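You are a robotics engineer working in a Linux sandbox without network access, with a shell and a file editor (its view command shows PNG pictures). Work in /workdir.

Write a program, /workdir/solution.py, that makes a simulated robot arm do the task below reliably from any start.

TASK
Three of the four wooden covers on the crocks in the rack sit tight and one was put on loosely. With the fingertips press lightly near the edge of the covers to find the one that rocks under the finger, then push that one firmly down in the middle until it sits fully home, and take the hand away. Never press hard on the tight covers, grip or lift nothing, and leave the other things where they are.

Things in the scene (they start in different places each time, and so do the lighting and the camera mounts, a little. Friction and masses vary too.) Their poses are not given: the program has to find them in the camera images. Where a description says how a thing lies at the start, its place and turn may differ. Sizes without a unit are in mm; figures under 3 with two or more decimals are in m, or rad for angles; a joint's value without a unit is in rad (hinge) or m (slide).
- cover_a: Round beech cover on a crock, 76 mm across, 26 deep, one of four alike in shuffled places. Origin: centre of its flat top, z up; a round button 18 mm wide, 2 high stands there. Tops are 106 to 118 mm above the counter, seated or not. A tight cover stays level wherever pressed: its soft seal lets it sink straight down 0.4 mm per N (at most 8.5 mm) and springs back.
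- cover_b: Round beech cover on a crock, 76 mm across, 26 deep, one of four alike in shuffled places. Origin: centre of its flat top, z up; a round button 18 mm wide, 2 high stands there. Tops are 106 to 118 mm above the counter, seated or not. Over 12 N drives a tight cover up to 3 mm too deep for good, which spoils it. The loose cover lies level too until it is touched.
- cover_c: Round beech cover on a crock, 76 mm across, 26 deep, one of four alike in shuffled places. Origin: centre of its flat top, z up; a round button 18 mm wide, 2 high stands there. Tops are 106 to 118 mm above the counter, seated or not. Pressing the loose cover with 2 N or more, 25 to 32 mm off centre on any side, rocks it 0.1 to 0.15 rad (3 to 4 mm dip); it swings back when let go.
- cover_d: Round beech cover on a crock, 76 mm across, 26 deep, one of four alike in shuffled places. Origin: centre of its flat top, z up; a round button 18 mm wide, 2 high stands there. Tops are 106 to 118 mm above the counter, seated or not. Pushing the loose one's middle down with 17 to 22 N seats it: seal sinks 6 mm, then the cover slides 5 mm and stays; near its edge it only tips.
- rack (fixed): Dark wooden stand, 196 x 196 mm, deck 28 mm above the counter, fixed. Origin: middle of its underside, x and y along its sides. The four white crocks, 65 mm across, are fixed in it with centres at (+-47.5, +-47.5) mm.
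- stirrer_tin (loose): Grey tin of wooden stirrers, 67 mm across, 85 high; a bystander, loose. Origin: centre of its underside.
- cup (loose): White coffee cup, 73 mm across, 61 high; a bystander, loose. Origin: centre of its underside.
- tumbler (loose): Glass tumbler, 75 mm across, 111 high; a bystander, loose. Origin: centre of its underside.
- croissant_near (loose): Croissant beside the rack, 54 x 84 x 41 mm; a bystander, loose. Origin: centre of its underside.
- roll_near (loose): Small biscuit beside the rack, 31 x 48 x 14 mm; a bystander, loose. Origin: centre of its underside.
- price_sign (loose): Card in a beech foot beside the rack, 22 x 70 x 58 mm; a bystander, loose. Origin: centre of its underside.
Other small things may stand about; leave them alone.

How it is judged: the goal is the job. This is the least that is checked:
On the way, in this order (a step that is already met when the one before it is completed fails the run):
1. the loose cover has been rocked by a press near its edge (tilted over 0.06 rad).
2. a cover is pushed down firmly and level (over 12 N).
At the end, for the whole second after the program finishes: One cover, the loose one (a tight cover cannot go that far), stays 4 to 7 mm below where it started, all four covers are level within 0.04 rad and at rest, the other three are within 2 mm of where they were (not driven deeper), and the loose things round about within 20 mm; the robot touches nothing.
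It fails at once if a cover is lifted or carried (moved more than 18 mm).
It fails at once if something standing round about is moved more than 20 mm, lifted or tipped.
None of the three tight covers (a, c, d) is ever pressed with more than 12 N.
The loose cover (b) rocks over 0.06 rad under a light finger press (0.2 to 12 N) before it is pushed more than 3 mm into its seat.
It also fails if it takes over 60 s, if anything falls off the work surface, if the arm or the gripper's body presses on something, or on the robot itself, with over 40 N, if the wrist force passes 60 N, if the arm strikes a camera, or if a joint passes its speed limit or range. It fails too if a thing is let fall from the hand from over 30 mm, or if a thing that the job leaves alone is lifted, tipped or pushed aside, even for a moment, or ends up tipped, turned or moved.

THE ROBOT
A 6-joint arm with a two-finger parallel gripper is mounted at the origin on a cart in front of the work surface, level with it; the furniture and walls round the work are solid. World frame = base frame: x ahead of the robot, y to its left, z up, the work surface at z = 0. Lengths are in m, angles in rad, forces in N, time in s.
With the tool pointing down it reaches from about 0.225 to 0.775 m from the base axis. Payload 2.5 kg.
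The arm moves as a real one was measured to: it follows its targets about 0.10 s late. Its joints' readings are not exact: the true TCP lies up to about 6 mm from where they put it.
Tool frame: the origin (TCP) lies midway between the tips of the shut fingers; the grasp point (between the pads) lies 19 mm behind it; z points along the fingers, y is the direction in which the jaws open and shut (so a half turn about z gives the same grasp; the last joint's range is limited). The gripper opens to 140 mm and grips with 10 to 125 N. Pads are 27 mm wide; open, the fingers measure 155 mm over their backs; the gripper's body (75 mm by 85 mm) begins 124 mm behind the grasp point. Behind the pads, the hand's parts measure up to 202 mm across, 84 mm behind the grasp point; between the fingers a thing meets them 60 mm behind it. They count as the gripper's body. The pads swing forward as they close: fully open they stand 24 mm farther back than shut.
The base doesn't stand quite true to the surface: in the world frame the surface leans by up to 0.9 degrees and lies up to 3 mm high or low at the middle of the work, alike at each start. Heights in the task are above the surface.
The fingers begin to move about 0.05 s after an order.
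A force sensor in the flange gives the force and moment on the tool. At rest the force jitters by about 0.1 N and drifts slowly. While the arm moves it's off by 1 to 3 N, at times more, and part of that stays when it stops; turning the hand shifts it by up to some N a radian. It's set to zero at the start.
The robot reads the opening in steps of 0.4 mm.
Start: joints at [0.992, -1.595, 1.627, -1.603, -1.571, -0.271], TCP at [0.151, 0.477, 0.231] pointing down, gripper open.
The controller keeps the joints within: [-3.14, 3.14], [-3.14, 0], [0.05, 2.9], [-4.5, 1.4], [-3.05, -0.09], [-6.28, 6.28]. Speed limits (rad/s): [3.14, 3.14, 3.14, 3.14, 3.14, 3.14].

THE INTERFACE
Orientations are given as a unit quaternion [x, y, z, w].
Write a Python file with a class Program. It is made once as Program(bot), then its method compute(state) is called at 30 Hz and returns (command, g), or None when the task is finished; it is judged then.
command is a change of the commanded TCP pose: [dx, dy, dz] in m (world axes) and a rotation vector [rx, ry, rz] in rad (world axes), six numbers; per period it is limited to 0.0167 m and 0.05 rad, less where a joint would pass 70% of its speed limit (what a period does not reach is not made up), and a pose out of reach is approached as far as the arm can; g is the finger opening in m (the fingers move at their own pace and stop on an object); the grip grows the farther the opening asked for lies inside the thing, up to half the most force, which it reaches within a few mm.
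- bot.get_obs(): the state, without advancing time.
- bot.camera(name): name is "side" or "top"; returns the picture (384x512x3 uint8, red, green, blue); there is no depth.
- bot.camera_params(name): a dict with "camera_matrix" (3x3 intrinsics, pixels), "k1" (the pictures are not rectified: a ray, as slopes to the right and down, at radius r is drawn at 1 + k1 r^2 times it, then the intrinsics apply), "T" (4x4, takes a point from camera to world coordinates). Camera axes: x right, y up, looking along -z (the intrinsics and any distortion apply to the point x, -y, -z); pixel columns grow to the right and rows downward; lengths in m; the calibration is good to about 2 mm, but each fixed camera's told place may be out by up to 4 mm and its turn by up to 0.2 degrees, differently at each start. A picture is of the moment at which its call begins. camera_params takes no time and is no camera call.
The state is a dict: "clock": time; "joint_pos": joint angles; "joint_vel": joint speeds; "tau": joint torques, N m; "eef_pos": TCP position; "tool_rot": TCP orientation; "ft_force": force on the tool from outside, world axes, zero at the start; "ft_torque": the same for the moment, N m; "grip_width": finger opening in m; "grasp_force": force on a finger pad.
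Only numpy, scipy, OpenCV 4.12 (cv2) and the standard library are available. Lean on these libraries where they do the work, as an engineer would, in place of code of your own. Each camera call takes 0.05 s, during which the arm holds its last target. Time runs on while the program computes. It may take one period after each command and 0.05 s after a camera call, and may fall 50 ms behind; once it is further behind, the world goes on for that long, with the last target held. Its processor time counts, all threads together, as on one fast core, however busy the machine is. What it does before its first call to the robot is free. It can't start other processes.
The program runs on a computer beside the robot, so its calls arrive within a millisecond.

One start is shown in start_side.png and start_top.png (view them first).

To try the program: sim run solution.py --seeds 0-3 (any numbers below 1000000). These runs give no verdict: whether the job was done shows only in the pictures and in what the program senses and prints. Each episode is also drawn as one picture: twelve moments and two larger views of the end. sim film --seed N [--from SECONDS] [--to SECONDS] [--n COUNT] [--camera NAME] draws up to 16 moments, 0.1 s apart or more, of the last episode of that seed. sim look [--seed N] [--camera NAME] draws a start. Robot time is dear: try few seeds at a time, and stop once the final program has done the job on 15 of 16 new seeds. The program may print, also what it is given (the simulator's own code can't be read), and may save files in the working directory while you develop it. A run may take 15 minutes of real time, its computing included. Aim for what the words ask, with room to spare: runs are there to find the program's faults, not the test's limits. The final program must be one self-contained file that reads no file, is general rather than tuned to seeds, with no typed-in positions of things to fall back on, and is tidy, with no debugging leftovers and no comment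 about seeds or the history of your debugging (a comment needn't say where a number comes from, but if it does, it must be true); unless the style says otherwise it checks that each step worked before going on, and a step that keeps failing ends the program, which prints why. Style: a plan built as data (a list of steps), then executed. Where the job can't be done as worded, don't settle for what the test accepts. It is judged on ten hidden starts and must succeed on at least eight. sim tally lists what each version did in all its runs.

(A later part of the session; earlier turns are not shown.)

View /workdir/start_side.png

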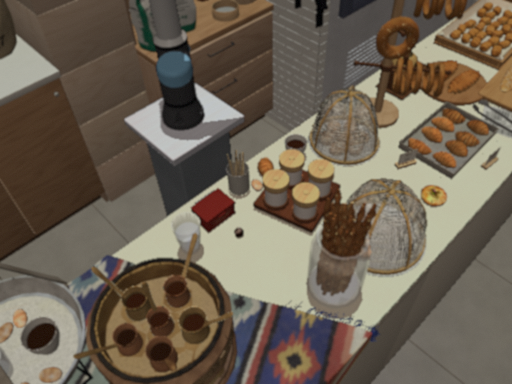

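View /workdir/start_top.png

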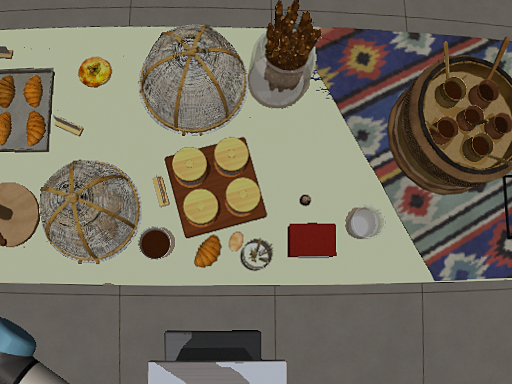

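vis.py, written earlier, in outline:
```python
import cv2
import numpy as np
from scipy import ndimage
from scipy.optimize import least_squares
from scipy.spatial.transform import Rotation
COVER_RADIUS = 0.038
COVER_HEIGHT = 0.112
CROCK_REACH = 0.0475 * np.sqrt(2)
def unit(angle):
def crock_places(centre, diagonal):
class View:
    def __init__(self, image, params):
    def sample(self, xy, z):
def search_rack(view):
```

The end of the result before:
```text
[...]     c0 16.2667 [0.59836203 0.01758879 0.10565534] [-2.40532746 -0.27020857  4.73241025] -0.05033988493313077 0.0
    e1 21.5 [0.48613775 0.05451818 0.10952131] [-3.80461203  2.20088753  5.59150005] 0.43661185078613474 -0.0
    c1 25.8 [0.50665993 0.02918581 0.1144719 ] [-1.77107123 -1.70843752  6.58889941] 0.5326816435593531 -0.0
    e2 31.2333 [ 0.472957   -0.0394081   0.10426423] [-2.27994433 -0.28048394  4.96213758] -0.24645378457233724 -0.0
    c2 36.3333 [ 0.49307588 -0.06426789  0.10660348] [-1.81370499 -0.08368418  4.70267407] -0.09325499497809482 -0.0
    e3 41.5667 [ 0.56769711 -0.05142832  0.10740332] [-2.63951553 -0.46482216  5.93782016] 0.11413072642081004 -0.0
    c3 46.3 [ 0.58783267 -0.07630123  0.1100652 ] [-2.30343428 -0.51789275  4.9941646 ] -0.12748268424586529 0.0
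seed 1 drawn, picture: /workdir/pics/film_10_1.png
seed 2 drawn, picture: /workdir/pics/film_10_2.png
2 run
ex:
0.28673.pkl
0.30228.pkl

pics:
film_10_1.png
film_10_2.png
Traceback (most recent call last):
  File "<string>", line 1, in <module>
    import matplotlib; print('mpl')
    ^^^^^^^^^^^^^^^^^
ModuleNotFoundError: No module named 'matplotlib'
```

```bash
cd /workdir; cat > pl.py <<'E'
from vis import *
import pickle,glob
rows=[];r2=[];r3=[]
for f in sorted(glob.glob('ex/*.pkl')):
    log,pics,P,u=pickle.load(open(f,'rb'))
    for nm in 'ec':
      r=[];rr=[]
      for i in range(4):
        L=[l for l in log if l[0]==f'{nm}{i}']
        z=np.array([l[1]['eef_pos'][2] for l in L]);F=np.array([l[1]['ft_force'] for l in L])
        im=np.full((300,480,3),255,np.uint8)
        for k in range(-5,9): cv2.line(im,(0,180-k*20),(480,180-k*20),(220,)*3 if k else (0,0,0))
        for k in range(0,32,2): cv2.line(im,(10+k*15,0),(10+k*15,300),(220,)*3)
        for j,c in enumerate([(0,0,255),(0,160,0),(255,0,0)]):
            cv2.polylines(im,[np.c_[10+(z-z.min())*15e3,180-F[:,j]*20].astype(np.int32)],False,c)
        r.append(im)
        v=View(*pics[f'{nm}{i}']['side'])
        a,b=np.meshgrid(np.arange(-.1,.05,.0004),np.arange(-.075,.075,.0004),indexing='ij')
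        g=P[i]+a[...,None]*u+b[...,None]*np.array([-u[1],u[0]])
        rr.append(v.sample(g,.112).clip(0,255).astype(np.uint8)[...,::-1])
      rows.append(np.hstack(r));r2.append(np.hstack(rr))
    r3.append(np.hstack([cv2.resize(pics[k][n][0][sl][...,::-1],(500,500),interpolation=cv2.INTER_CUBIC) for k in('mid','c3') for n,sl in(('top',np.s_[50:300,90:340]),('side',np.s_[50:250,200:400]))]))
cv2.imwrite('f.png',np.vstack(rows));cv2.imwrite('g.png',np.vstack(r2));cv2.imwrite('h.png',np.vstack(r3))
E
python3 pl.py
```

View /workdir/f.png

View /workdir/g.png

View /workdir/h.png

View /workdir/pics/film_10_1.png

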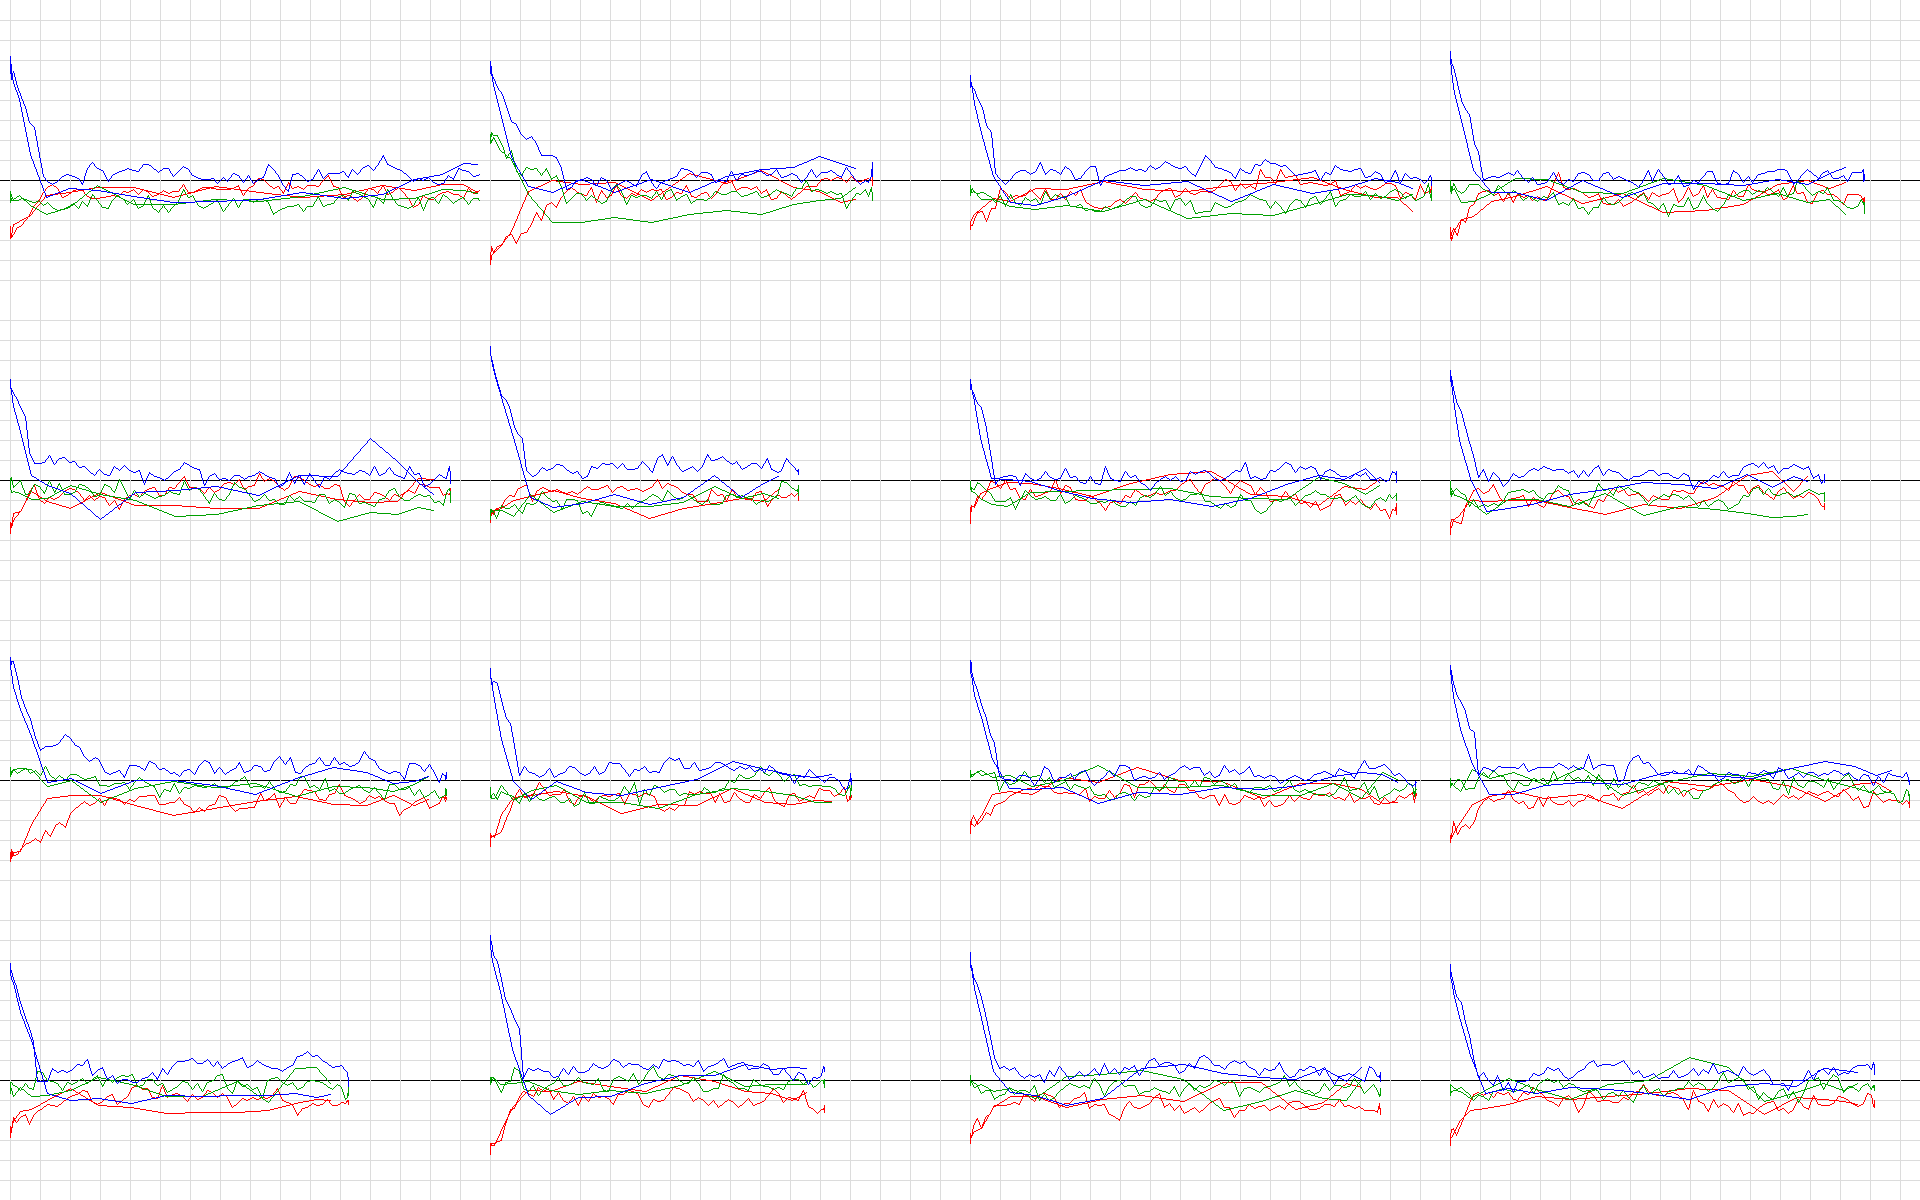

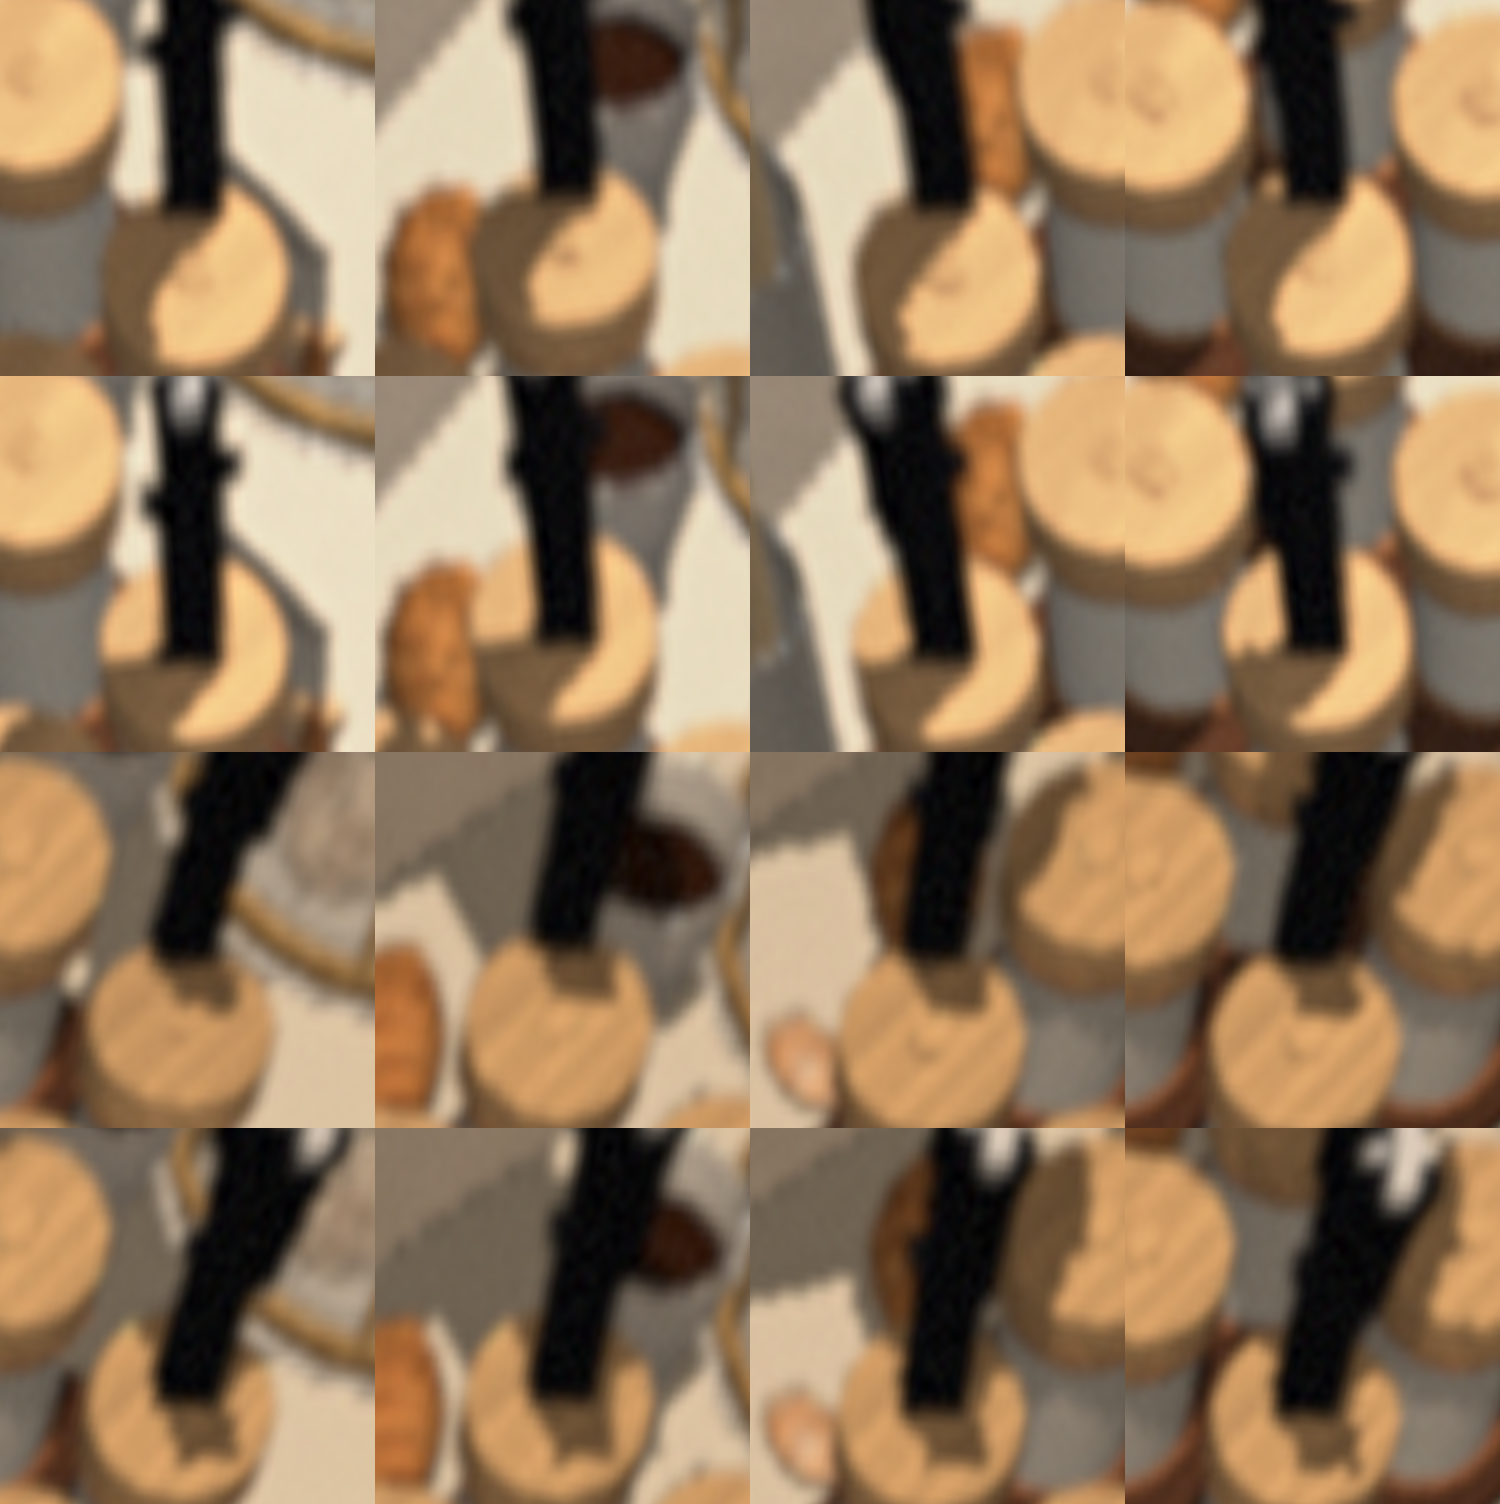

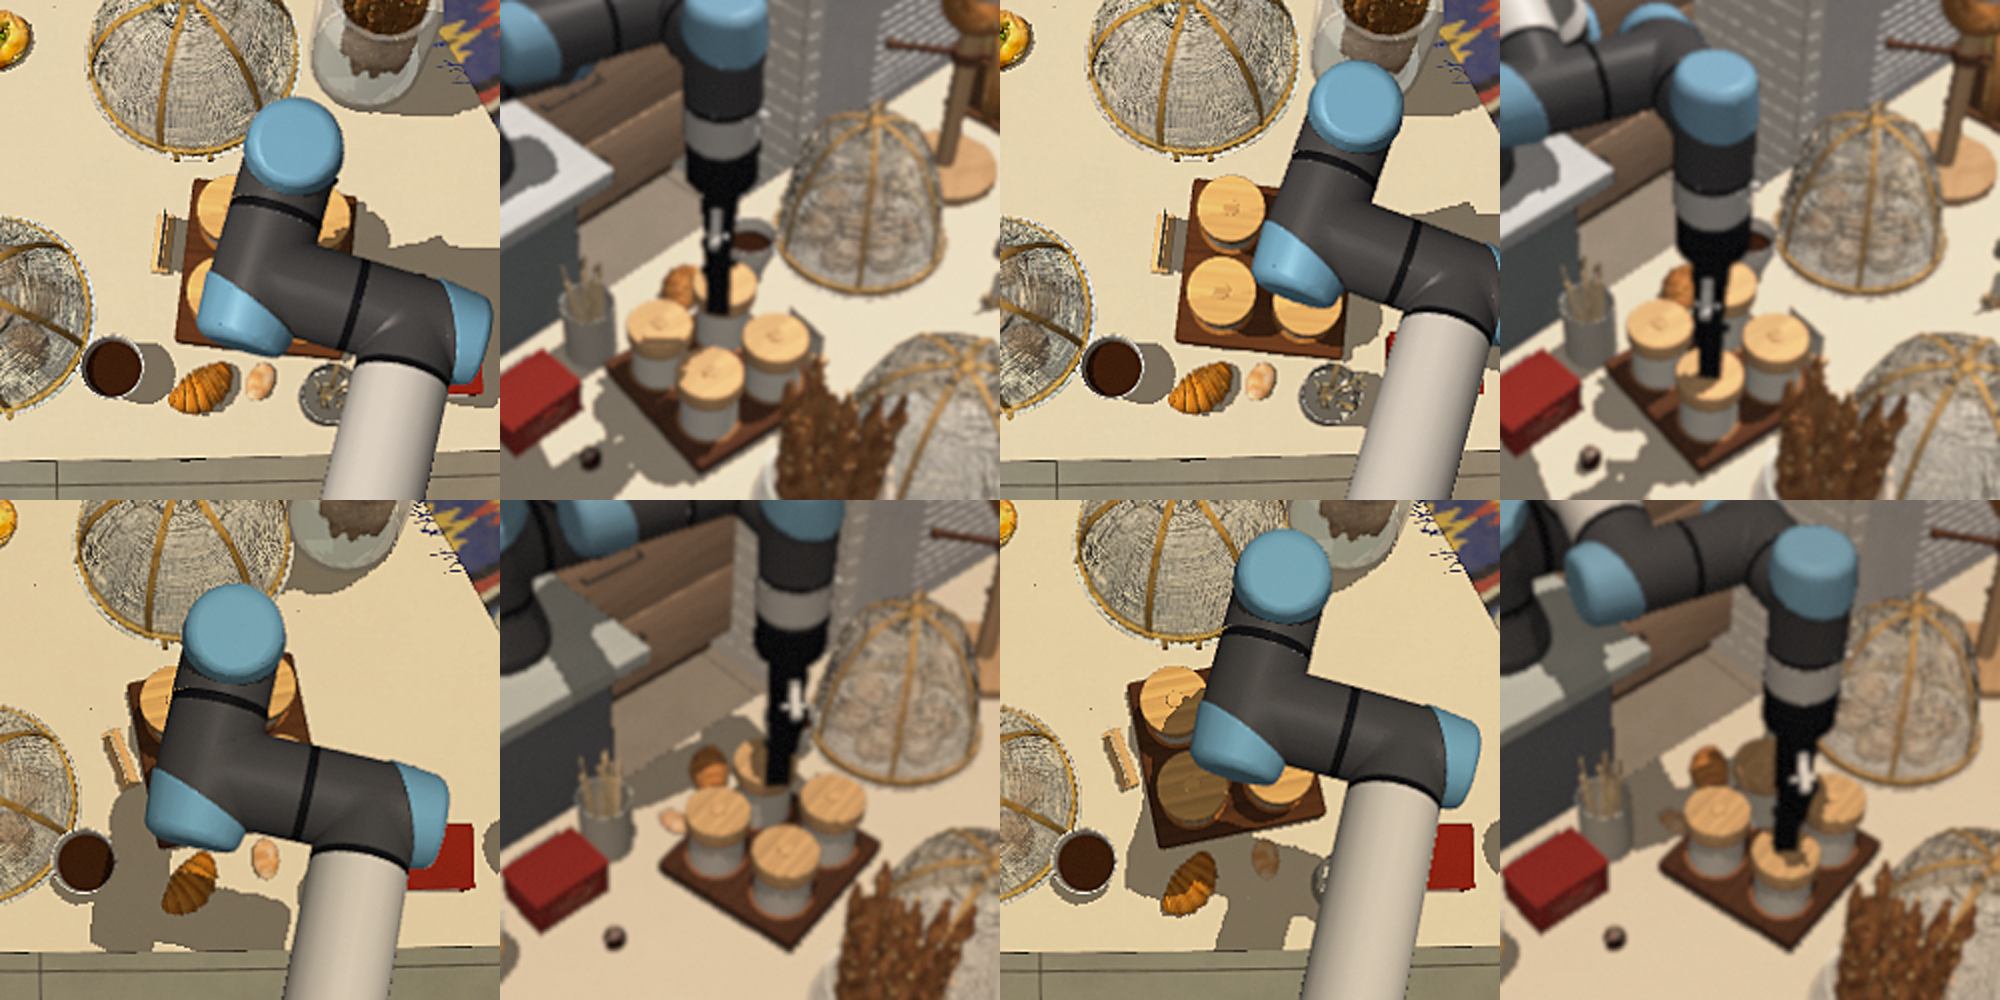

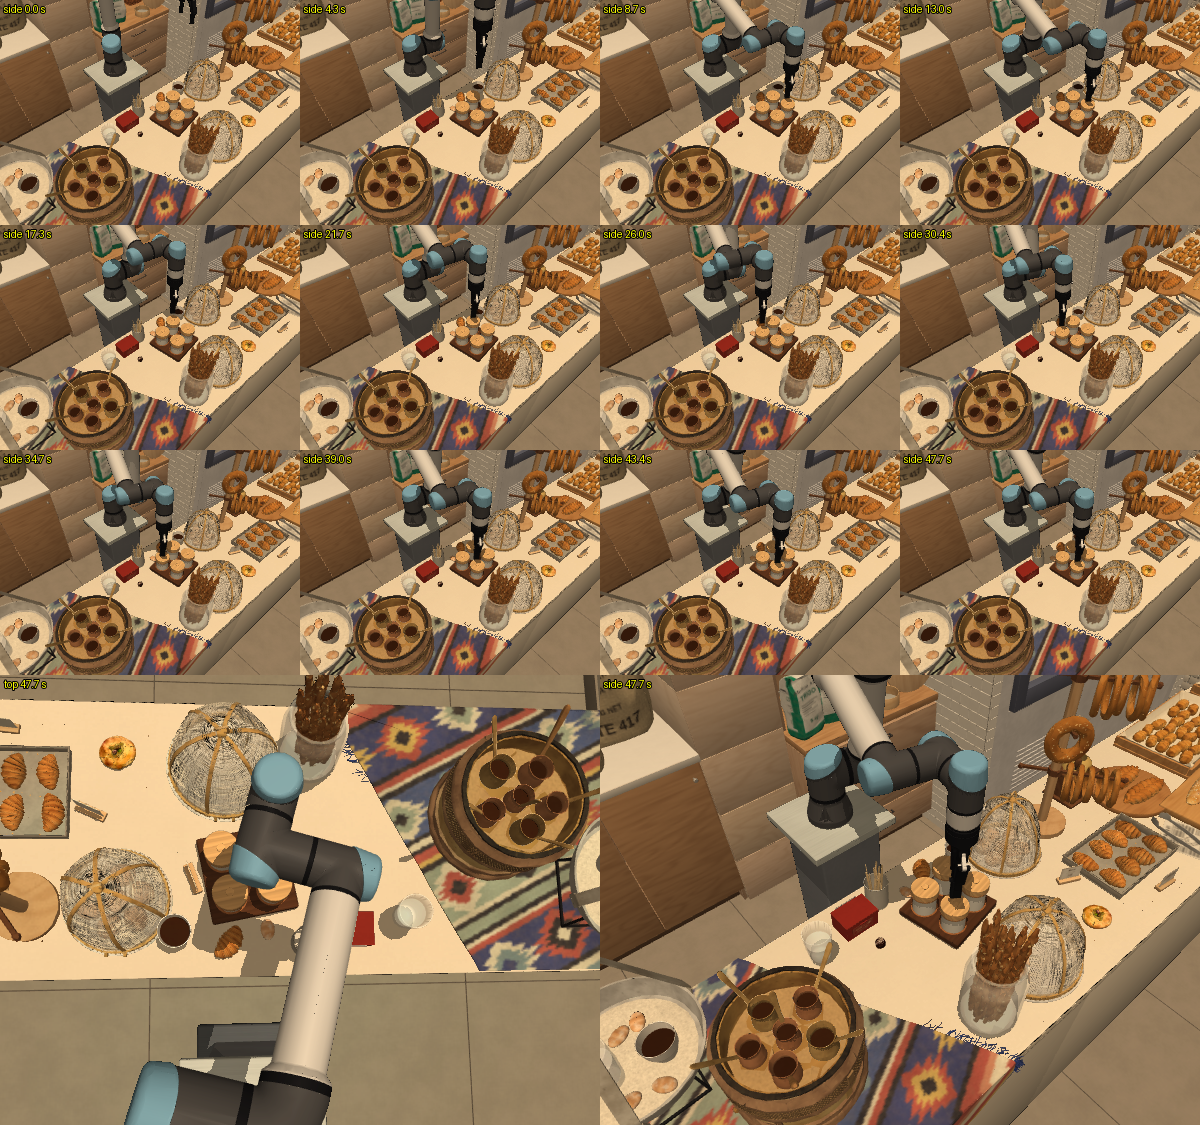

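```bash
cd /workdir; cat > solution.py <<'E'
"""Find the loose cover among four by touch, and push it home.

The top camera finds the covers. The shut fingertips then press each one lightly, near
its edge and on its button: a tight cover gives equally at both, the loose one dips at
the edge. The side camera, which sees fingertips and cover together, corrects the aim.
The loose cover is pushed down in the middle, and a last light touch checks its height.
"""
from dataclasses import dataclass
from typing import Callable, Optional

import cv2
import numpy as np
from scipy import ndimage
from scipy.optimize import least_squares
from scipy.spatial.transform import Rotation

# Scene
COVER_RADIUS = 0.038
COVER_HEIGHT = 0.112            # middle of the range of the tops
BUTTON_HEIGHT = 0.002
CROCK_REACH = 0.0475 * np.sqrt(2)
SEAL_STIFFNESS = 2500.0         # N/m
SEAL_TRAVEL = 0.0085
SEAT_TRAVEL = 0.005

# Robot
PERIOD = 1 / 30
SHUT = 0.0
TIP_HALF_WIDTH = 0.0115         # outline of the shut fingertips in the pictures
TIP_HALF_THICKNESS = 0.006
TRAVEL_Z = 0.36                 # above the tall things on the way to the rack
HOVER_Z = 0.136                 # above the highest cover
FLOOR_Z = 0.088                 # below the lowest cover, even when rocked

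# Pressing
LIGHT_FORCE = 4.5
SEAT_FORCE = 24.0
BUMP_FORCE = 10.0
LEVER = 0.0285                  # cover's centre to the fingertips' inner edge
LEVER_RANGE = (0.025, 0.032)
TIGHT_DIP = 0.0012              # at most
LOOSE_DIP = (0.002, 0.0065)
SEATED_DROP = (0.0043, 0.007)
DEADLINE = 56.0


class StepFailed(Exception):
    """A step did not work; it may be tried again."""


class Abort(Exception):
    """The job cannot go on."""


# ---------------------------------------------------------------- vision

def unit(angle):
    """Unit vector(s) in the horizontal plane."""
    return np.stack([np.cos(angle), np.sin(angle)], axis=-1)


def plane_grid(xs, ys):
    """All points (x, y), with x along the rows."""
    return np.stack(np.meshgrid(xs, ys, indexing="ij"), axis=-1)


def crock_places(centre, heading):
    """The four crock centres of a rack whose diagonal has the given heading."""
    return centre + CROCK_REACH * unit(heading + np.arange(4) * np.pi / 2)


class View:
    """One picture with its calibration."""

    def __init__(self, image, params):
        # Beech stands out best in red and green.
        self.grey = image[..., :2].mean(axis=-1, dtype=np.float32)
        self.matrix = np.asarray(params["camera_matrix"])
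        self.k1 = params["k1"]
        pose = np.asarray(params["T"])
        self.axes, self.place = pose[:3, :3], pose[:3, 3]

    def sample(self, xy, z):
        """Brightness seen at a 2-D array of world points xy at height z."""
        points = np.dstack([xy, np.full(xy.shape[:2], z)])
        local = (points - self.place) @ self.axes * [1, -1, -1]
        slopes = local[..., :2] / local[..., 2:]
        slopes *= 1 + self.k1 * np.sum(slopes ** 2, axis=-1, keepdims=True)
        pixels = slopes @ self.matrix[:2, :2].T + self.matrix[:2, 2]
        return cv2.remap(self.grey, pixels.astype(np.float32), None,
                         cv2.INTER_CUBIC, borderMode=cv2.BORDER_REPLICATE)


def search_rack(view):
    """Best match for four bright discs on the rack's square: score, centre, heading."""
    cell = 0.002
    grid = plane_grid(np.arange(0.15, 0.90, cell), np.arange(-0.50, 0.50, cell))
    slope = np.stack(np.gradient(cv2.GaussianBlur(view.sample(grid, COVER_HEIGHT), (0, 0), 1.0)))
    slope /= np.hypot(*slope) + 5.0
    offsets = np.mgrid[-24:25, -24:25] * cell
    radius = np.hypot(*offsets) + 1e-9
    ring = np.exp(-0.5 * ((radius - COVER_RADIUS) / cell) ** 2)
    inward = -offsets / radius * ring / ring.sum()
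    discs = sum(cv2.filter2D(part, -1, kernel) for part, kernel in zip(slope, inward))
    matches = []
    for heading in np.radians(np.arange(0, 90, 1.5)):
        shifts = np.rint(crock_places(0, heading) / cell).astype(int)
        four = np.array([np.roll(discs, -shift, axis=(0, 1)) for shift in shifts])
        score = (four.mean(axis=0) + four.min(axis=0)) / 2
        peak = np.unravel_index(score.argmax(), score.shape)
        matches.append((score[peak], grid[peak], heading))
    return max(matches, key=lambda match: match[0])


def fit_disc(view, centre, z):
    """Centre of a cover's top as it appears at height z, and the share of its rim that fits."""
    rays = unit(np.linspace(0, 2 * np.pi, 60, endpoint=False))
    for window in (0.015, 0.008, 0.004):
        radii = COVER_RADIUS + np.arange(-window, window, 0.00025)
        grey = view.sample(centre + rays[:, None] * radii[:, None], z)
        fall = -ndimage.gaussian_filter1d(grey, 3, axis=1, order=1, mode="nearest")
        strong = fall.max(axis=1) >= 0.4 * np.median(fall.max(axis=1))
        rim = (centre + rays * radii[fall.argmax(axis=1), None])[strong]
        fit = least_squares(lambda p: np.linalg.norm(rim - p[:2], axis=1) - p[2],
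                            [*centre, COVER_RADIUS], loss="cauchy", f_scale=0.0007, x_scale=0.001)
        centre = fit.x[:2]
    if abs(fit.x[2] - COVER_RADIUS) > 0.002:
        return centre, 0.0
    return centre, np.sum(np.abs(fit.fun) < 0.0015) / len(rays)


def find_fingertips(view, tcp, jaw_axis):
    """Where the black fingertips appear at the TCP's height, and how well their outline fits."""
    cell, half, reach = 0.0005, 40, 36
    across = np.array([-jaw_axis[1], jaw_axis[0]])
    sole = np.array([a * TIP_HALF_THICKNESS * jaw_axis + b * TIP_HALF_WIDTH * across
                     for a in (-1, 1) for b in (-1, 1)])
    # The upright fingers hide a strip that runs from their sole away from the camera.
    strip = np.vstack([sole, sole + 0.1 * (tcp[:2] - view.place[:2])])
    outline = cv2.convexHull(np.rint(strip[:, ::-1] / cell + half).astype(np.int32))
    template = cv2.fillConvexPoly(np.zeros((2 * half + 1,) * 2, np.float32), outline, 1.0)
    span = np.arange(-half - reach, half + reach + 1) * cell
    grey = view.sample(tcp[:2] + plane_grid(span, span), tcp[2])
    black, bright = np.percentile(grey, [5, 95])
    dark = np.clip(1 - (grey - black) / (0.35 * (bright - black) + 1), 0, 1).astype(np.float32)
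    match = cv2.matchTemplate(dark, cv2.GaussianBlur(template, (0, 0), 3), cv2.TM_CCOEFF_NORMED)
    _, score, _, (column, row) = cv2.minMaxLoc(match)
    return tcp[:2] + (np.array([row, column]) - reach) * cell, score


# ---------------------------------------------------------------- motion

class Arm:
    """Motions as generators that yield one command per period."""

    def __init__(self, state):
        self.state = state
        self.target = np.array(state["eef_pos"])
        self.turn = Rotation.from_quat(state["tool_rot"])

    def command(self, shift=(0, 0, 0), spin=(0, 0, 0)):
        self.target = self.target + shift
        self.turn = Rotation.from_rotvec(spin) * self.turn
        return np.array([*shift, *spin], float)

    def rest(self, settle=0.2, average=0.2):
        """Hold still; returns the mean TCP position and force once settled."""
        readings = []
        for _ in range(round((settle + average) / PERIOD)):
            yield self.command()
            readings.append([self.state["eef_pos"], self.state["ft_force"]])
        return np.mean(readings[round(settle / PERIOD):], axis=0)

    def move(self, goal, turn=None, speed=0.15, guarded=True):
        """Smooth straight move; a guarded one gives up if the hand meets something."""
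        shift = np.array(goal) - self.target
        spin = np.zeros(3) if turn is None else (turn * self.turn.inv()).as_rotvec()
        duration = 0.3 + max(np.linalg.norm(shift) / speed, np.linalg.norm(spin) / 0.6)
        t = np.linspace(0, 1, round(duration / PERIOD) + 1)
        tare = np.array(self.state["ft_force"])
        for share in np.diff(t ** 3 * (10 - 15 * t + 6 * t ** 2)):
            yield self.command(share * shift, share * spin)
            if guarded and np.linalg.norm(self.state["ft_force"] - tare) > BUMP_FORCE:
                raise StepFailed("the hand met something on its way")

    def rise(self, z):
        """Go straight up to height z, if below it."""
        if self.target[2] < z - 1e-4:
            yield from self.move([*self.target[:2], z], guarded=False)

    def check_arrival(self):
        """Returns the TCP position and the force at rest at the target."""
        place, force = yield from self.rest()
        if np.linalg.norm(place - self.target) > 0.003:
            self.target, self.turn = place, Rotation.from_quat(self.state["tool_rot"])
            raise StepFailed("the arm did not reach its target")
        return place, force

    def press(self, xy, start_z, force, floor_z, creep_z=-np.inf):
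        """Come down at xy until the force is met or floor_z is reached, slowly below creep_z.

        Returns the TCP position and the force, both at rest.
        """
        yield from self.rise(start_z)
        yield from self.move([*xy, start_z])
        place, tare = yield from self.check_arrival()
        sag = place[2] - self.target[2]
        while True:
            load = self.state["ft_force"][2] - tare[2]
            # The arm lags, so count the load that the travel already ordered will add.
            to_come = SEAL_STIFFNESS * (self.state["eef_pos"][2] - sag - self.target[2])
            missing = force - load - np.clip(to_come, 0, max(load, 0) + 1)
            at_floor = self.target[2] <= floor_z
            if missing < 0.3 or at_floor:
                place, reading = yield from self.rest()
                load = reading[2] - tare[2]
                if load > force - 1.5 or at_floor:
                    return place, load
            top_speed = 0.012 if self.target[2] > creep_z else 0.002
            speed = np.clip(15 * missing / SEAL_STIFFNESS, 0.002, top_speed)
            yield self.command([0, 0, -speed * PERIOD])


# ---------------------------------------------------------------- the job

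@dataclass
class Cover:
    number: int
    seen_at: Optional[np.ndarray] = None     # centre according to the top camera
    edge_at: Optional[np.ndarray] = None     # where the TCP pressed near the edge
    edge_z: Optional[float] = None           # heights felt, less the seal's give
    button_z: Optional[float] = None


@dataclass
class Step:
    name: str
    action: Callable
    args: tuple = ()
    needed: Callable = lambda: True
    tries: int = 3


class Program:
    def __init__(self, bot):
        self.bot = bot
        self.arm = Arm(bot.get_obs())
        self.covers = [Cover(number) for number in range(1, 5)]
        self.clear_view = None      # side view of the covers without the hand
        self.rack_centre = None
        self.jaw_axis = None        # the rack's diagonal that points to the side camera
        self.sightings = []         # (aim correction, weight)
        self.loose = None
        self.commands = self.execute(self.build_plan())

    def compute(self, state):
        self.arm.state = state
        command = next(self.commands, None)
        return None if command is None else (command, SHUT)

    def build_plan(self):
        def searching():
            return self.loose is None

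        plan = [Step("locate the covers", self.locate_covers),
                Step("bring the shut hand over the rack", self.approach)]
        for cover in self.covers:
            name = f"cover {cover.number}"
            plan += [Step(f"press the edge of {name}", self.press_edge, (cover,), searching),
                     Step(f"touch the button of {name}", self.touch_button, (cover,), searching),
                     Step(f"judge {name}", self.judge, (cover,), searching)]
        return plan + [Step("check that a cover rocked", self.check_found, tries=1),
                       Step("push the loose cover home", self.seat),
                       Step("take the hand away", self.withdraw)]

    def execute(self, plan):
        try:
            for step in plan:
                if step.needed():
                    yield from self.attempt(step)
            print("Done.")
        except Abort as reason:
            print(f"Stopped: {reason}")
            yield from self.arm.rise(TRAVEL_Z)

    def attempt(self, step):
        for _ in range(step.tries):
            try:
                for command in step.action(*step.args) or ():
                    yield command
                    if self.arm.state["clock"] > DEADLINE:
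                        raise Abort(f"no time left to {step.name}")
                return
            except StepFailed as reason:
                print(f"Failed to {step.name}: {reason}")
        raise Abort(f"could not {step.name}")

    # Helpers

    def look(self, camera):
        return View(self.bot.camera(camera), self.bot.camera_params(camera))

    def centre(self, cover):
        """The TCP reading that puts the fingertips over the cover's centre."""
        if not self.sightings:
            return cover.seen_at
        corrections, weights = zip(*self.sightings)
        return cover.seen_at + np.average(corrections, axis=0, weights=weights)

    def lever(self, cover):
        """How far off centre the cover's last edge press was."""
        return (self.centre(cover) - cover.edge_at) @ self.jaw_axis - TIP_HALF_THICKNESS

    def feel_height(self, xy, start_z):
        """Press lightly; returns the height there with the seal's give taken out."""
        place, load = yield from self.arm.press(xy, start_z, LIGHT_FORCE, FLOOR_Z)
        if load < LIGHT_FORCE / 2:
            raise StepFailed("the fingertips met no cover")
        return place[2] + load / SEAL_STIFFNESS

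    def correct_aim(self, cover):
        """With the fingertips on the button, compare them with the cover in the side view."""
        tcp = np.array(self.arm.state["eef_pos"])
        tips, match = find_fingertips(self.look("side"), tcp, self.jaw_axis)
        disc, rim_share = fit_disc(self.clear_view, cover.seen_at, cover.button_z - BUTTON_HEIGHT)
        correction = tcp[:2] + disc - tips - cover.seen_at
        print("DBG aim", (correction * 1e3).round(1), "tips", ((tips - tcp[:2]) * 1e3).round(1), round(match, 2), round(rim_share, 2))
        if match > 0.8 and rim_share > 0.4 and np.linalg.norm(correction) < 0.016:
            self.sightings.append((correction, rim_share ** 4))
        elif not self.sightings:
            print(f"No clear side view of cover {cover.number}; aiming by the top camera alone.")

    # Steps

    def locate_covers(self):
        top, self.clear_view = self.look("top"), self.look("side")
        score, centre, heading = search_rack(top)
        places, rim_shares = zip(*(fit_disc(top, place, COVER_HEIGHT)
                                   for place in crock_places(centre, heading)))
        fit = least_squares(lambda p: (crock_places(p[:2], p[2]) - places).ravel(),
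                            [*centre, heading], loss="soft_l1", f_scale=0.001)
        print("DBG rack", fit.x.round(3), round(score, 2), np.round(rim_shares, 2), np.abs(fit.fun).max().round(4))
        if score < 0.25 or np.median(rim_shares) < 0.5 or np.abs(fit.fun).max() > 0.005:
            raise StepFailed("the top picture shows no four covers on a square")
        self.rack_centre = fit.x[:2]
        nearest_first = sorted(crock_places(self.rack_centre, fit.x[2]),
                               key=lambda place: np.linalg.norm(place - self.clear_view.place[:2]))
        for cover, place in zip(self.covers, nearest_first):
            cover.seen_at = place
        self.jaw_axis = (nearest_first[0] - self.rack_centre) / CROCK_REACH

    def approach(self):
        y, z = np.array([*self.jaw_axis, 0]), np.array([0, 0, -1])
        turn = Rotation.from_matrix(np.column_stack([np.cross(y, z), y, z]))
        yield from self.arm.rise(TRAVEL_Z)
        yield from self.arm.move([*self.rack_centre, TRAVEL_Z], turn, speed=0.25)
        yield from self.arm.check_arrival()
        if self.arm.state["grip_width"] > 0.002:
            raise StepFailed("the fingers did not shut")
        yield from self.arm.move([*self.rack_centre, HOVER_Z], speed=0.2)

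    def press_edge(self, cover):
        # Along a diagonal of the rack the fingers stay clear of the neighbouring covers.
        cover.edge_at = self.centre(cover) - (LEVER + TIP_HALF_THICKNESS) * self.jaw_axis
        start_z = HOVER_Z if cover.button_z is None else cover.button_z + 0.005
        cover.edge_z = yield from self.feel_height(cover.edge_at, start_z)

    def touch_button(self, cover):
        start_z = cover.edge_z + LOOSE_DIP[1] + BUTTON_HEIGHT + 0.003
        cover.button_z = yield from self.feel_height(self.centre(cover), start_z)
        self.correct_aim(cover)

    def judge(self, cover):
        if not LEVER_RANGE[0] <= self.lever(cover) <= LEVER_RANGE[1]:
            print("DBG redo, lever", self.lever(cover))
            yield from self.press_edge(cover)
        dip = cover.button_z - BUTTON_HEIGHT - cover.edge_z
        print(f"Cover {cover.number} dips {dip * 1e3:.1f} mm, "
              f"pressed {self.lever(cover) * 1e3:.0f} mm off centre.")
        if LOOSE_DIP[0] < dip < LOOSE_DIP[1]:
            self.loose = cover
        elif abs(dip) > TIGHT_DIP:
            yield from self.press_edge(cover)
            yield from self.touch_button(cover)
            raise StepFailed("it felt neither tight nor loose, and has been measured again")

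    def check_found(self):
        if self.loose is None:
            raise StepFailed("all four covers stayed level")

    def seat(self):
        middle, button_z = self.centre(self.loose), self.loose.button_z
        start_z = button_z + 0.004
        bottom_z = button_z - SEAL_TRAVEL - SEAT_TRAVEL
        _, load = yield from self.arm.press(middle, start_z, SEAT_FORCE,
                                            bottom_z - 0.003, creep_z=bottom_z + 0.002)
        drop = button_z - (yield from self.feel_height(middle, start_z))
        print(f"Pushed with {load:.0f} N; the cover now sits {drop * 1e3:.1f} mm lower.")
        if drop > SEATED_DROP[1]:
            raise Abort("the cover went deeper than its seat")
        if drop < SEATED_DROP[0]:
            raise StepFailed("the cover is not fully home")

    def withdraw(self):
        yield from self.arm.rise(TRAVEL_Z)
        yield from self.arm.check_arrival()
E
cat > wrap.txt <<'E'

import pickle
_P=Program
class Program(_P):
    def __init__(s,bot):
        s.log=[];s.pics=[];s.tag='';super().__init__(bot)
    def attempt(s,step):
        s.tag=step.name; yield from super().attempt(step)
    def look(s,c):
        d=(s.bot.camera(c),s.bot.camera_params(c)); s.pics.append((s.tag,c,d,s.arm.state)); return View(*d)
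    def compute(s,st):
        s.log.append((s.tag,st,s.arm.target.copy())); r=super().compute(st)
        if r is None: pickle.dump((s.log,s.pics,s.jaw_axis),open('ex/r%.5f.pkl'%s.bot.camera_params('top')['T'][0][3],'wb'))
        return r
E
cat solution.py wrap.txt > exp2.py; cat >> exp2.py <<'E'
    def build_plan(s):
        p=super().build_plan()
        return p[:2]+[Step('x',s.x)]+p[-2:]
    def x(s):
        c=s.covers[0]; c.edge_z=.112; yield from s.touch_button(c)
        q=np.array([.5895,.07]) if s.rack_centre[1]>0 else np.array([.5067,.029])
        c=s.loose=min(s.covers,key=lambda c:np.linalg.norm(c.seen_at-q))
        yield from s.press_edge(c); yield from s.touch_button(c)
        m=s.centre(c);print('-34.5',(c.button_z-.002-c.edge_z)*1e3)
        for r in(-.040,-.027,.027,.0345,.040):
            z=yield from s.feel_height(m+r*s.jaw_axis,c.button_z+.003);print(r,(c.button_z-.002-z)*1e3)
        yield from s.arm.rise(HOVER_Z); R=s.arm.turn; c=s.covers[0]
        yield from s.arm.move([*s.centre(c),HOVER_Z],Rotation.from_rotvec([0,0,np.pi/2])*R)
        yield from s.arm.move([*s.centre(c),c.button_z+.002]); yield from s.arm.rest()
        tcp=s.arm.state['eef_pos'];t,k=find_fingertips(s.look('side'),tcp,s.jaw_axis[::-1]*[-1,1]);print('turned',(t-tcp[:2])*1e3,k,s.jaw_axis)
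        yield from s.arm.rise(HOVER_Z)
        yield from s.arm.move([*m,HOVER_Z],R)
E
sim run exp2.py --seeds 1-2
cat > seat.py <<'E'
import pickle,sys,numpy as np
np.set_printoptions(precision=2,suppress=True,linewidth=200)
log,_,_=pickle.load(open(sys.argv[1],'rb'))
L=[l for l in log if l[0].startswith('push')]
for l in L[20:190:3]: print('%.2f'%l[1]['clock'],(l[2][2]*1e3).round(2),l[1]['eef_pos']*1e3,l[1]['ft_force'],l[1]['ft_torque'],l[1]['grip_width'])
E
python3 seat.py ex/r0.30228.pkl
```

```text
seed 1: ran (58.63 s, 0.17 s of it while the program computed)
  peaks (forces smoothed over 0.04 s; joint_speed as a share of its limit): {'wrist_N': 23.22, 'joint_speed': 0.35}
  printed:
    DBG rack [0.552 0.014 0.976] 0.5 [0.77 1.   1.   0.8 ] 0.0009
    DBG aim [ 5.5 -5.1] tips [ 1.5 -2. ] 0.99 0.9
    DBG aim [ 1.9 -3. ] tips [ 2.  -1.5] 0.99 0.5
    -34.5 3.4950002146888344
    -0.04 4.616063161694953
    -0.027 0.8247173036765587
    0.027 4.043331716226117
    0.0345 4.962016126944385
    0.04 9.324305401901281
    turned [ 0.5 -2. ] 0.9789326786994934 [ 0.82802519 -0.5606909 ]
    Pushed with 23 N; the cover now sits 5.2 mm lower.
    Stopped: no time left to take the hand away
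seed 2: ran (56.58 s, 0.19 s of it while the program computed)
  peaks (forces smoothed over 0.04 s; joint_speed as a share of its limit): {'wrist_N': 23.69, 'joint_speed': 0.35}
  printed:
    DBG rack [ 0.546 -0.023  0.659] 0.59 [0.83 1.   1.   0.75] 0.0012
    DBG aim [0.  1.4] tips [ 2. -1.] 0.95 0.97
    DBG aim [-0.2 -0.3] tips [ 2.5 -0.5] 0.93 0.67
    -34.5 4.308296947628867
    -0.04 5.077580221044278
    -0.027 2.2867989113710268
    0.027 3.849433424188184
    0.0345 4.673785818838219
    0.04 6.717568021267425
    turned [ 1.5 -0.5] 0.920499861240387 [ 0.61207582 -0.79079908]
    Pushed with 23 N; the cover now sits 5.2 mm lower.
    Done.
seed 1 drawn, picture: /workdir/pics/film_12_1.png
seed 2 drawn, picture: /workdir/pics/film_12_2.png
2 run
38.54 118.74 [594.42  65.13 118.73] [ 0.03 -0.92  0.26] [ 0.   -0.   -0.02] -0.0
38.64 118.74 [594.42  65.17 118.73] [-0.48 -0.96  0.18] [ 0.01  0.   -0.01] -0.0
38.74 117.54 [594.46  65.14 118.48] [-0.49 -1.07  0.54] [ 0.    0.   -0.01] -0.0
38.84 116.34 [594.44  65.15 117.45] [-0.61 -1.04  0.29] [-0.   -0.   -0.01] -0.0
38.94 115.14 [594.45  65.15 116.28] [-0.95 -0.23  0.43] [ 0.   -0.   -0.01] -0.0
39.04 113.94 [594.42  65.15 115.06] [-0.32  0.02  0.6 ] [-0.   -0.01 -0.  ] -0.0
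39.14 112.74 [594.49  65.13 113.92] [-1.27 -0.69  2.69] [-0.16  0.07  0.02] 0.0
39.24 111.54 [594.61  65.05 112.94] [-1.67 -0.37  4.89] [-0.19  0.18  0.01] -0.0
39.34 110.34 [594.72  65.03 111.94] [-1.53 -0.56  6.82] [-0.25  0.26  0.01] -0.0
39.44 109.14 [594.87  64.94 110.98] [-2.1  -1.14  8.94] [-0.33  0.33  0.02] -0.0
39.54 107.94 [595.    64.88 109.99] [-2.04 -1.47 11.54] [-0.4   0.38  0.01] -0.0
39.64 106.74 [595.15  64.83 109.  ] [-1.85 -1.82 13.79] [-0.48  0.41  0.02] -0.0
39.74 105.54 [595.28  64.79 108.01] [-2.41 -1.77 15.8 ] [-0.59  0.46  0.02] -0.0
39.84 104.44 [595.36  64.76 106.97] [-2.5  -1.82 15.67] [-0.64  0.44  0.02] -0.0
39.94 103.24 [595.37  64.73 105.84] [-2.57 -2.63 16.08] [-0.6   0.53  0.02] -0.0
40.04 103.04 [595.23  64.84 104.84] [-3.25 -2.21 15.99] [-0.41  0.85  0.03] 0.0
40.14 102.84 [595.19  64.86 104.5 ] [-3.87 -1.38 16.5 ] [-0.39  1.01  0.03] 0.0
40.24 102.64 [595.17  64.89 104.27] [-3.93 -1.33 16.84] [-0.33  1.08  0.03] 0.0
40.34 102.44 [595.15  64.88 104.08] [-4.4  -1.29 17.05] [-0.31  1.16  0.02] 0.0
40.44 102.24 [595.13  64.91 103.86] [-4.97 -0.95 17.19] [-0.27  1.24  0.03] 0.0
40.54 102.04 [595.11  64.9  103.66] [-4.94 -0.75 17.04] [-0.25  1.32  0.03] 0.0
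40.64 101.84 [595.1   64.95 103.48] [-4.8  -0.97 17.42] [-0.21  1.4   0.03] 0.0
40.74 101.64 [595.09  64.94 103.28] [-5.12 -0.99 17.76] [-0.21  1.5   0.03] 0.0
40.84 101.44 [595.05  64.96 103.08] [-5.5  -0.46 17.93] [-0.19  1.58  0.02] 0.0
40.94 101.24 [595.05  64.97 102.88] [-5.64 -0.82 18.42] [-0.17  1.63  0.02] 0.0
41.04 101.04 [595.03  64.97 102.69] [-5.76 -0.54 18.64] [-0.14  1.72  0.02] 0.0
41.14 100.84 [595.01  64.99 102.48] [-6.07 -0.5  18.92] [-0.12  1.8   0.03] 0.0
41.24 100.64 [595.    65.01 102.3 ] [-6.21 -0.73 18.72] [-0.11  1.87  0.02] 0.0
41.34 100.44 [594.99  65.01 102.13] [-6.12 -0.51 19.59] [-0.08  1.95  0.04] 0.0
41.44 100.37 [594.98  65.01 101.95] [-6.51 -0.45 19.81] [-0.05  1.99  0.04] 0.0
41.54 100.37 [594.98  65.02 101.89] [-6.98 -0.37 20.01] [-0.05  2.02  0.02] 0.0
41.64 100.37 [594.97  65.01 101.89] [-6.88 -0.22 19.8 ] [-0.07  2.03  0.03] 0.0
41.74 100.37 [594.99  65.02 101.91] [-6.82 -0.64 19.75] [-0.06  2.01  0.02] 0.0
41.84 100.31 [594.98  65.01 101.87] [-6.85 -0.31 19.66] [-0.07  2.03  0.03] 0.0
41.94 100.31 [594.98  65.01 101.84] [-6.98  0.04 19.67] [-0.05  2.04  0.03] 0.0
42.04 100.31 [594.98  65.02 101.84] [-7.07  0.01 20.09] [-0.05  2.04  0.03] 0.0
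42.14 100.31 [594.96  65.03 101.81] [-7.12 -0.38 20.14] [-0.04  2.04  0.03] 0.0
42.24 100.24 [594.98  65.01 101.84] [-7.19 -0.22 19.71] [-0.06  2.06  0.04] 0.0
42.34 100.17 [594.98  65.01 101.76] [-6.89 -0.34 20.34] [-0.03  2.06  0.03] 0.0
42.44 100.17 [594.96  65.02 101.7 ] [-7.29 -0.25 20.16] [-0.03  2.07  0.03] 0.0
42.54 100.17 [595.    65.04 101.73] [-7.15 -0.1  20.28] [-0.05  2.08  0.03] 0.0
42.64 100.17 [594.98  65.02 101.72] [-6.97 -0.24 19.94] [-0.04  2.1   0.02] 0.0
42.74 100.11 [594.98  65.01 101.7 ] [-6.96  0.02 20.32] [-0.03  2.1   0.04] 0.0
42.84 100.11 [594.96  65.03 101.65] [-6.98 -0.23 20.16] [-0.04  2.11  0.03] 0.0
42.94 100.11 [594.97  65.03 101.65] [-7.15 -0.16 20.07] [-0.03  2.1   0.01] 0.0
43.04 100.11 [594.98  65.03 101.65] [-7.07 -0.37 20.18] [-0.03  2.12  0.03] 0.0
43.14 100.04 [594.96  65.04 101.64] [-7.1  -0.23 20.1 ] [-0.04  2.11  0.04] 0.0
43.24 100.04 [594.98  65.04 101.6 ] [-7.23 -0.43 20.13] [-0.04  2.13  0.04] 0.0
43.34 100.04 [594.98  65.04 101.6 ] [-7.31 -0.04 20.21] [-0.03  2.13  0.03] 0.0
43.44 100.04 [594.97  65.03 101.59] [-7.52  0.1  20.07] [-0.04  2.13  0.04] 0.0
43.54 100.04 [594.97  65.02 101.6 ] [-7.38 -0.17 19.99] [-0.03  2.14  0.04] 0.0
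43.64 99.97 [594.98  65.03 101.58] [-7.24 -0.2  20.19] [-0.03  2.14  0.04] 0.0
43.74 99.97 [594.97  65.05 101.53] [-7.49 -0.26 20.06] [-0.03  2.15  0.03] 0.0
43.84 99.97 [594.97  65.04 101.53] [-7.47 -0.02 19.88] [-0.01  2.15  0.03] 0.0
43.94 99.97 [594.98  65.01 101.53] [-7.41 -0.28 20.4 ] [-0.04  2.15  0.03] 0.0
44.04 99.91 [594.97  65.03 101.5 ] [-7.65  0.04 20.28] [-0.04  2.16  0.02] 0.0
44.14 99.91 [594.97  65.04 101.48] [-7.26 -0.39 20.18] [-0.02  2.18  0.04] 0.0
```

```bash
cd /workdir; python3 - <<'E'
s=open('solution.py').read()
a=s.index("        place, tare = yield from self.check_arrival()"); b=s.index("# ---------------------------------------------------------------- the job")
s=s[:a]+'''        _, tare = yield from self.check_arrival()
        pending = deque(maxlen=LAG_PERIODS)
        while True:
            load = self.state["ft_force"][2] - tare[2]
            # The arm lags, so count the load that the travel already ordered will add.
            to_come = min(SEAL_STIFFNESS * sum(pending), max(load, 0) + 1)
            missing = force - load - to_come
            at_floor = self.target[2] <= floor_z
            if missing < 0.3 or at_floor:
                place, reading = yield from self.rest()
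                load = reading[2] - tare[2]
                if load > force - 1.2 or at_floor:
                    return place, load
                pending.clear()
            top_speed = 0.012 if self.target[2] > creep_z else 0.004
            pending.append(PERIOD * np.clip(15 * missing / SEAL_STIFFNESS, 0.003, top_speed))
            yield self.command([0, 0, -pending[-1]])


'''+s[b:]
s=s.replace("from dataclasses","from collections import deque\nfrom dataclasses").replace("SHUT = 0.0\n","LAG_PERIODS = 3\nSHUT = 0.0\n")
s=s.replace("self.centre(cover) - (LEVER","self.centre(cover) + (LEVER").replace("(self.centre(cover) - cover.edge_at)","(cover.edge_at - self.centre(cover))")
s=s.replace("bottom_z - 0.003, creep_z=bottom_z + 0.002","bottom_z - 0.005, creep_z=bottom_z + 0.001").replace("SEAT_FORCE = 24.0","SEAT_FORCE = 25.0").replace("LIGHT_FORCE = 4.5","LIGHT_FORCE = 5.0")
open('solution.py','w').write(s)
E
cat solution.py wrap.txt > exp3.py; cat >> exp3.py <<'E'
    def build_plan(s):
        p=super().build_plan()
        return p[:4]+[Step('x',s.x)]
    def x(s):
        c=s.covers[0]; m=s.centre(c);dip=c.button_z-.002-c.edge_z;print('dip',dip*1e3,s.lever(c),s.jaw_axis,s.arm.state['clock'])
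        if dip>.0015:
            c=s.covers[1]; m=s.centre(c); c.button_z=yield from s.feel_height(m,HOVER_Z)
        for sg in(1,-1):
            lo,hi=.007,.023;o=[]
            for k in range(4):
                r=(lo+hi)/2
                z=yield from s.feel_height(m+sg*r*s.jaw_axis,c.button_z+.002);o.append((round(r*1e3),float(round((c.button_z-z)*1e3,1))))
                if c.button_z-z>.0011: hi=r
                else: lo=r
            print(sg,(lo+hi)*500,o)
E
sim run exp3.py --seeds 1-4
```

```text
seed 1: ran (32.47 s, 0.12 s of it while the program computed)
  peaks (forces smoothed over 0.04 s; joint_speed as a share of its limit): {'wrist_N': 4.65, 'joint_speed': 0.31}
  printed:
    DBG rack [0.552 0.014 0.976] 0.5 [0.77 1.   1.   0.8 ] 0.0009
    DBG aim [ 5.4 -4.7] tips [ 1.5 -2.5] 0.99 0.92
    dip -0.031318145861103375 0.021364434406953237 [ 0.82802519 -0.5606909 ] 13.5583
    1 10.499999999999998 [(15, 1.9), (11, 1.9), (9, 0.2), (10, 0.2)]
    -1 20.499999999999996 [(15, 0.2), (19, 0.3), (21, 2.2), (20, 0.5)]
    Done.
seed 2: ran (30.84 s, 0.12 s of it while the program computed)
  peaks (forces smoothed over 0.04 s; joint_speed as a share of its limit): {'wrist_N': 4.54, 'joint_speed': 0.32}
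  printed:
    DBG rack [ 0.546 -0.023  0.659] 0.59 [0.83 1.   1.   0.75] 0.0012
    DBG aim [-0.   1.9] tips [ 2.  -1.5] 0.95 0.97
    dip -0.28100898295048415 0.03001905381080868 [ 0.61207582 -0.79079908] 12.825
    1 12.5 [(15, 1.6), (11, 0.2), (13, 1.7), (12, -0.1)]
    -1 18.500000000000004 [(15, 0.0), (19, 2.0), (17, 0.3), (18, 0.2)]
    Done.
seed 3: ran (30.91 s, 0.12 s of it while the program computed)
  peaks (forces smoothed over 0.04 s; joint_speed as a share of its limit): {'wrist_N': 4.43, 'joint_speed': 0.31}
  printed:
    DBG rack [0.559 0.    1.055] 0.57 [0.9 1.  1.  0.9] 0.0006
    DBG aim [3.1 4.2] tips [ 2.  -3.5] 0.99 0.97
    dip -0.1759571055092446 0.027872434690667275 [ 0.86974155 -0.49350748] 12.6917
    1 11.5 [(15, 1.9), (11, 0.1), (13, 1.8), (12, 1.8)]
    -1 19.499999999999996 [(15, 0.1), (19, 0.3), (21, 2.1), (20, 1.9)]
    Done.
seed 4: ran (31.08 s, 0.1 s of it while the program computed)
  peaks (forces smoothed over 0.04 s; joint_speed as a share of its limit): {'wrist_N': 5.01, 'joint_speed': 0.32}
  printed:
    DBG rack [ 0.577 -0.072  0.526] 0.51 [0.78 1.   1.   0.77] 0.0015
    DBG aim [8.3 2.2] tips [-2.5 -6.5] 0.99 0.98
    dip -0.11254730376496214 0.026241031861491577 [ 0.50231973 -0.86468196] 13.3333
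    1 12.5 [(15, 2.0), (11, 0.2), (13, 2.1), (12, 0.2)]
    -1 18.500000000000004 [(15, 0.4), (19, 2.5), (17, 0.1), (18, 0.7)]
    Done.
seed 1 drawn, picture: /workdir/pics/film_16_1.png
seed 2 drawn, picture: /workdir/pics/film_16_2.png
seed 3 drawn, picture: /workdir/pics/film_16_3.png
seed 4 drawn, picture: /workdir/pics/film_16_4.png
4 run
```

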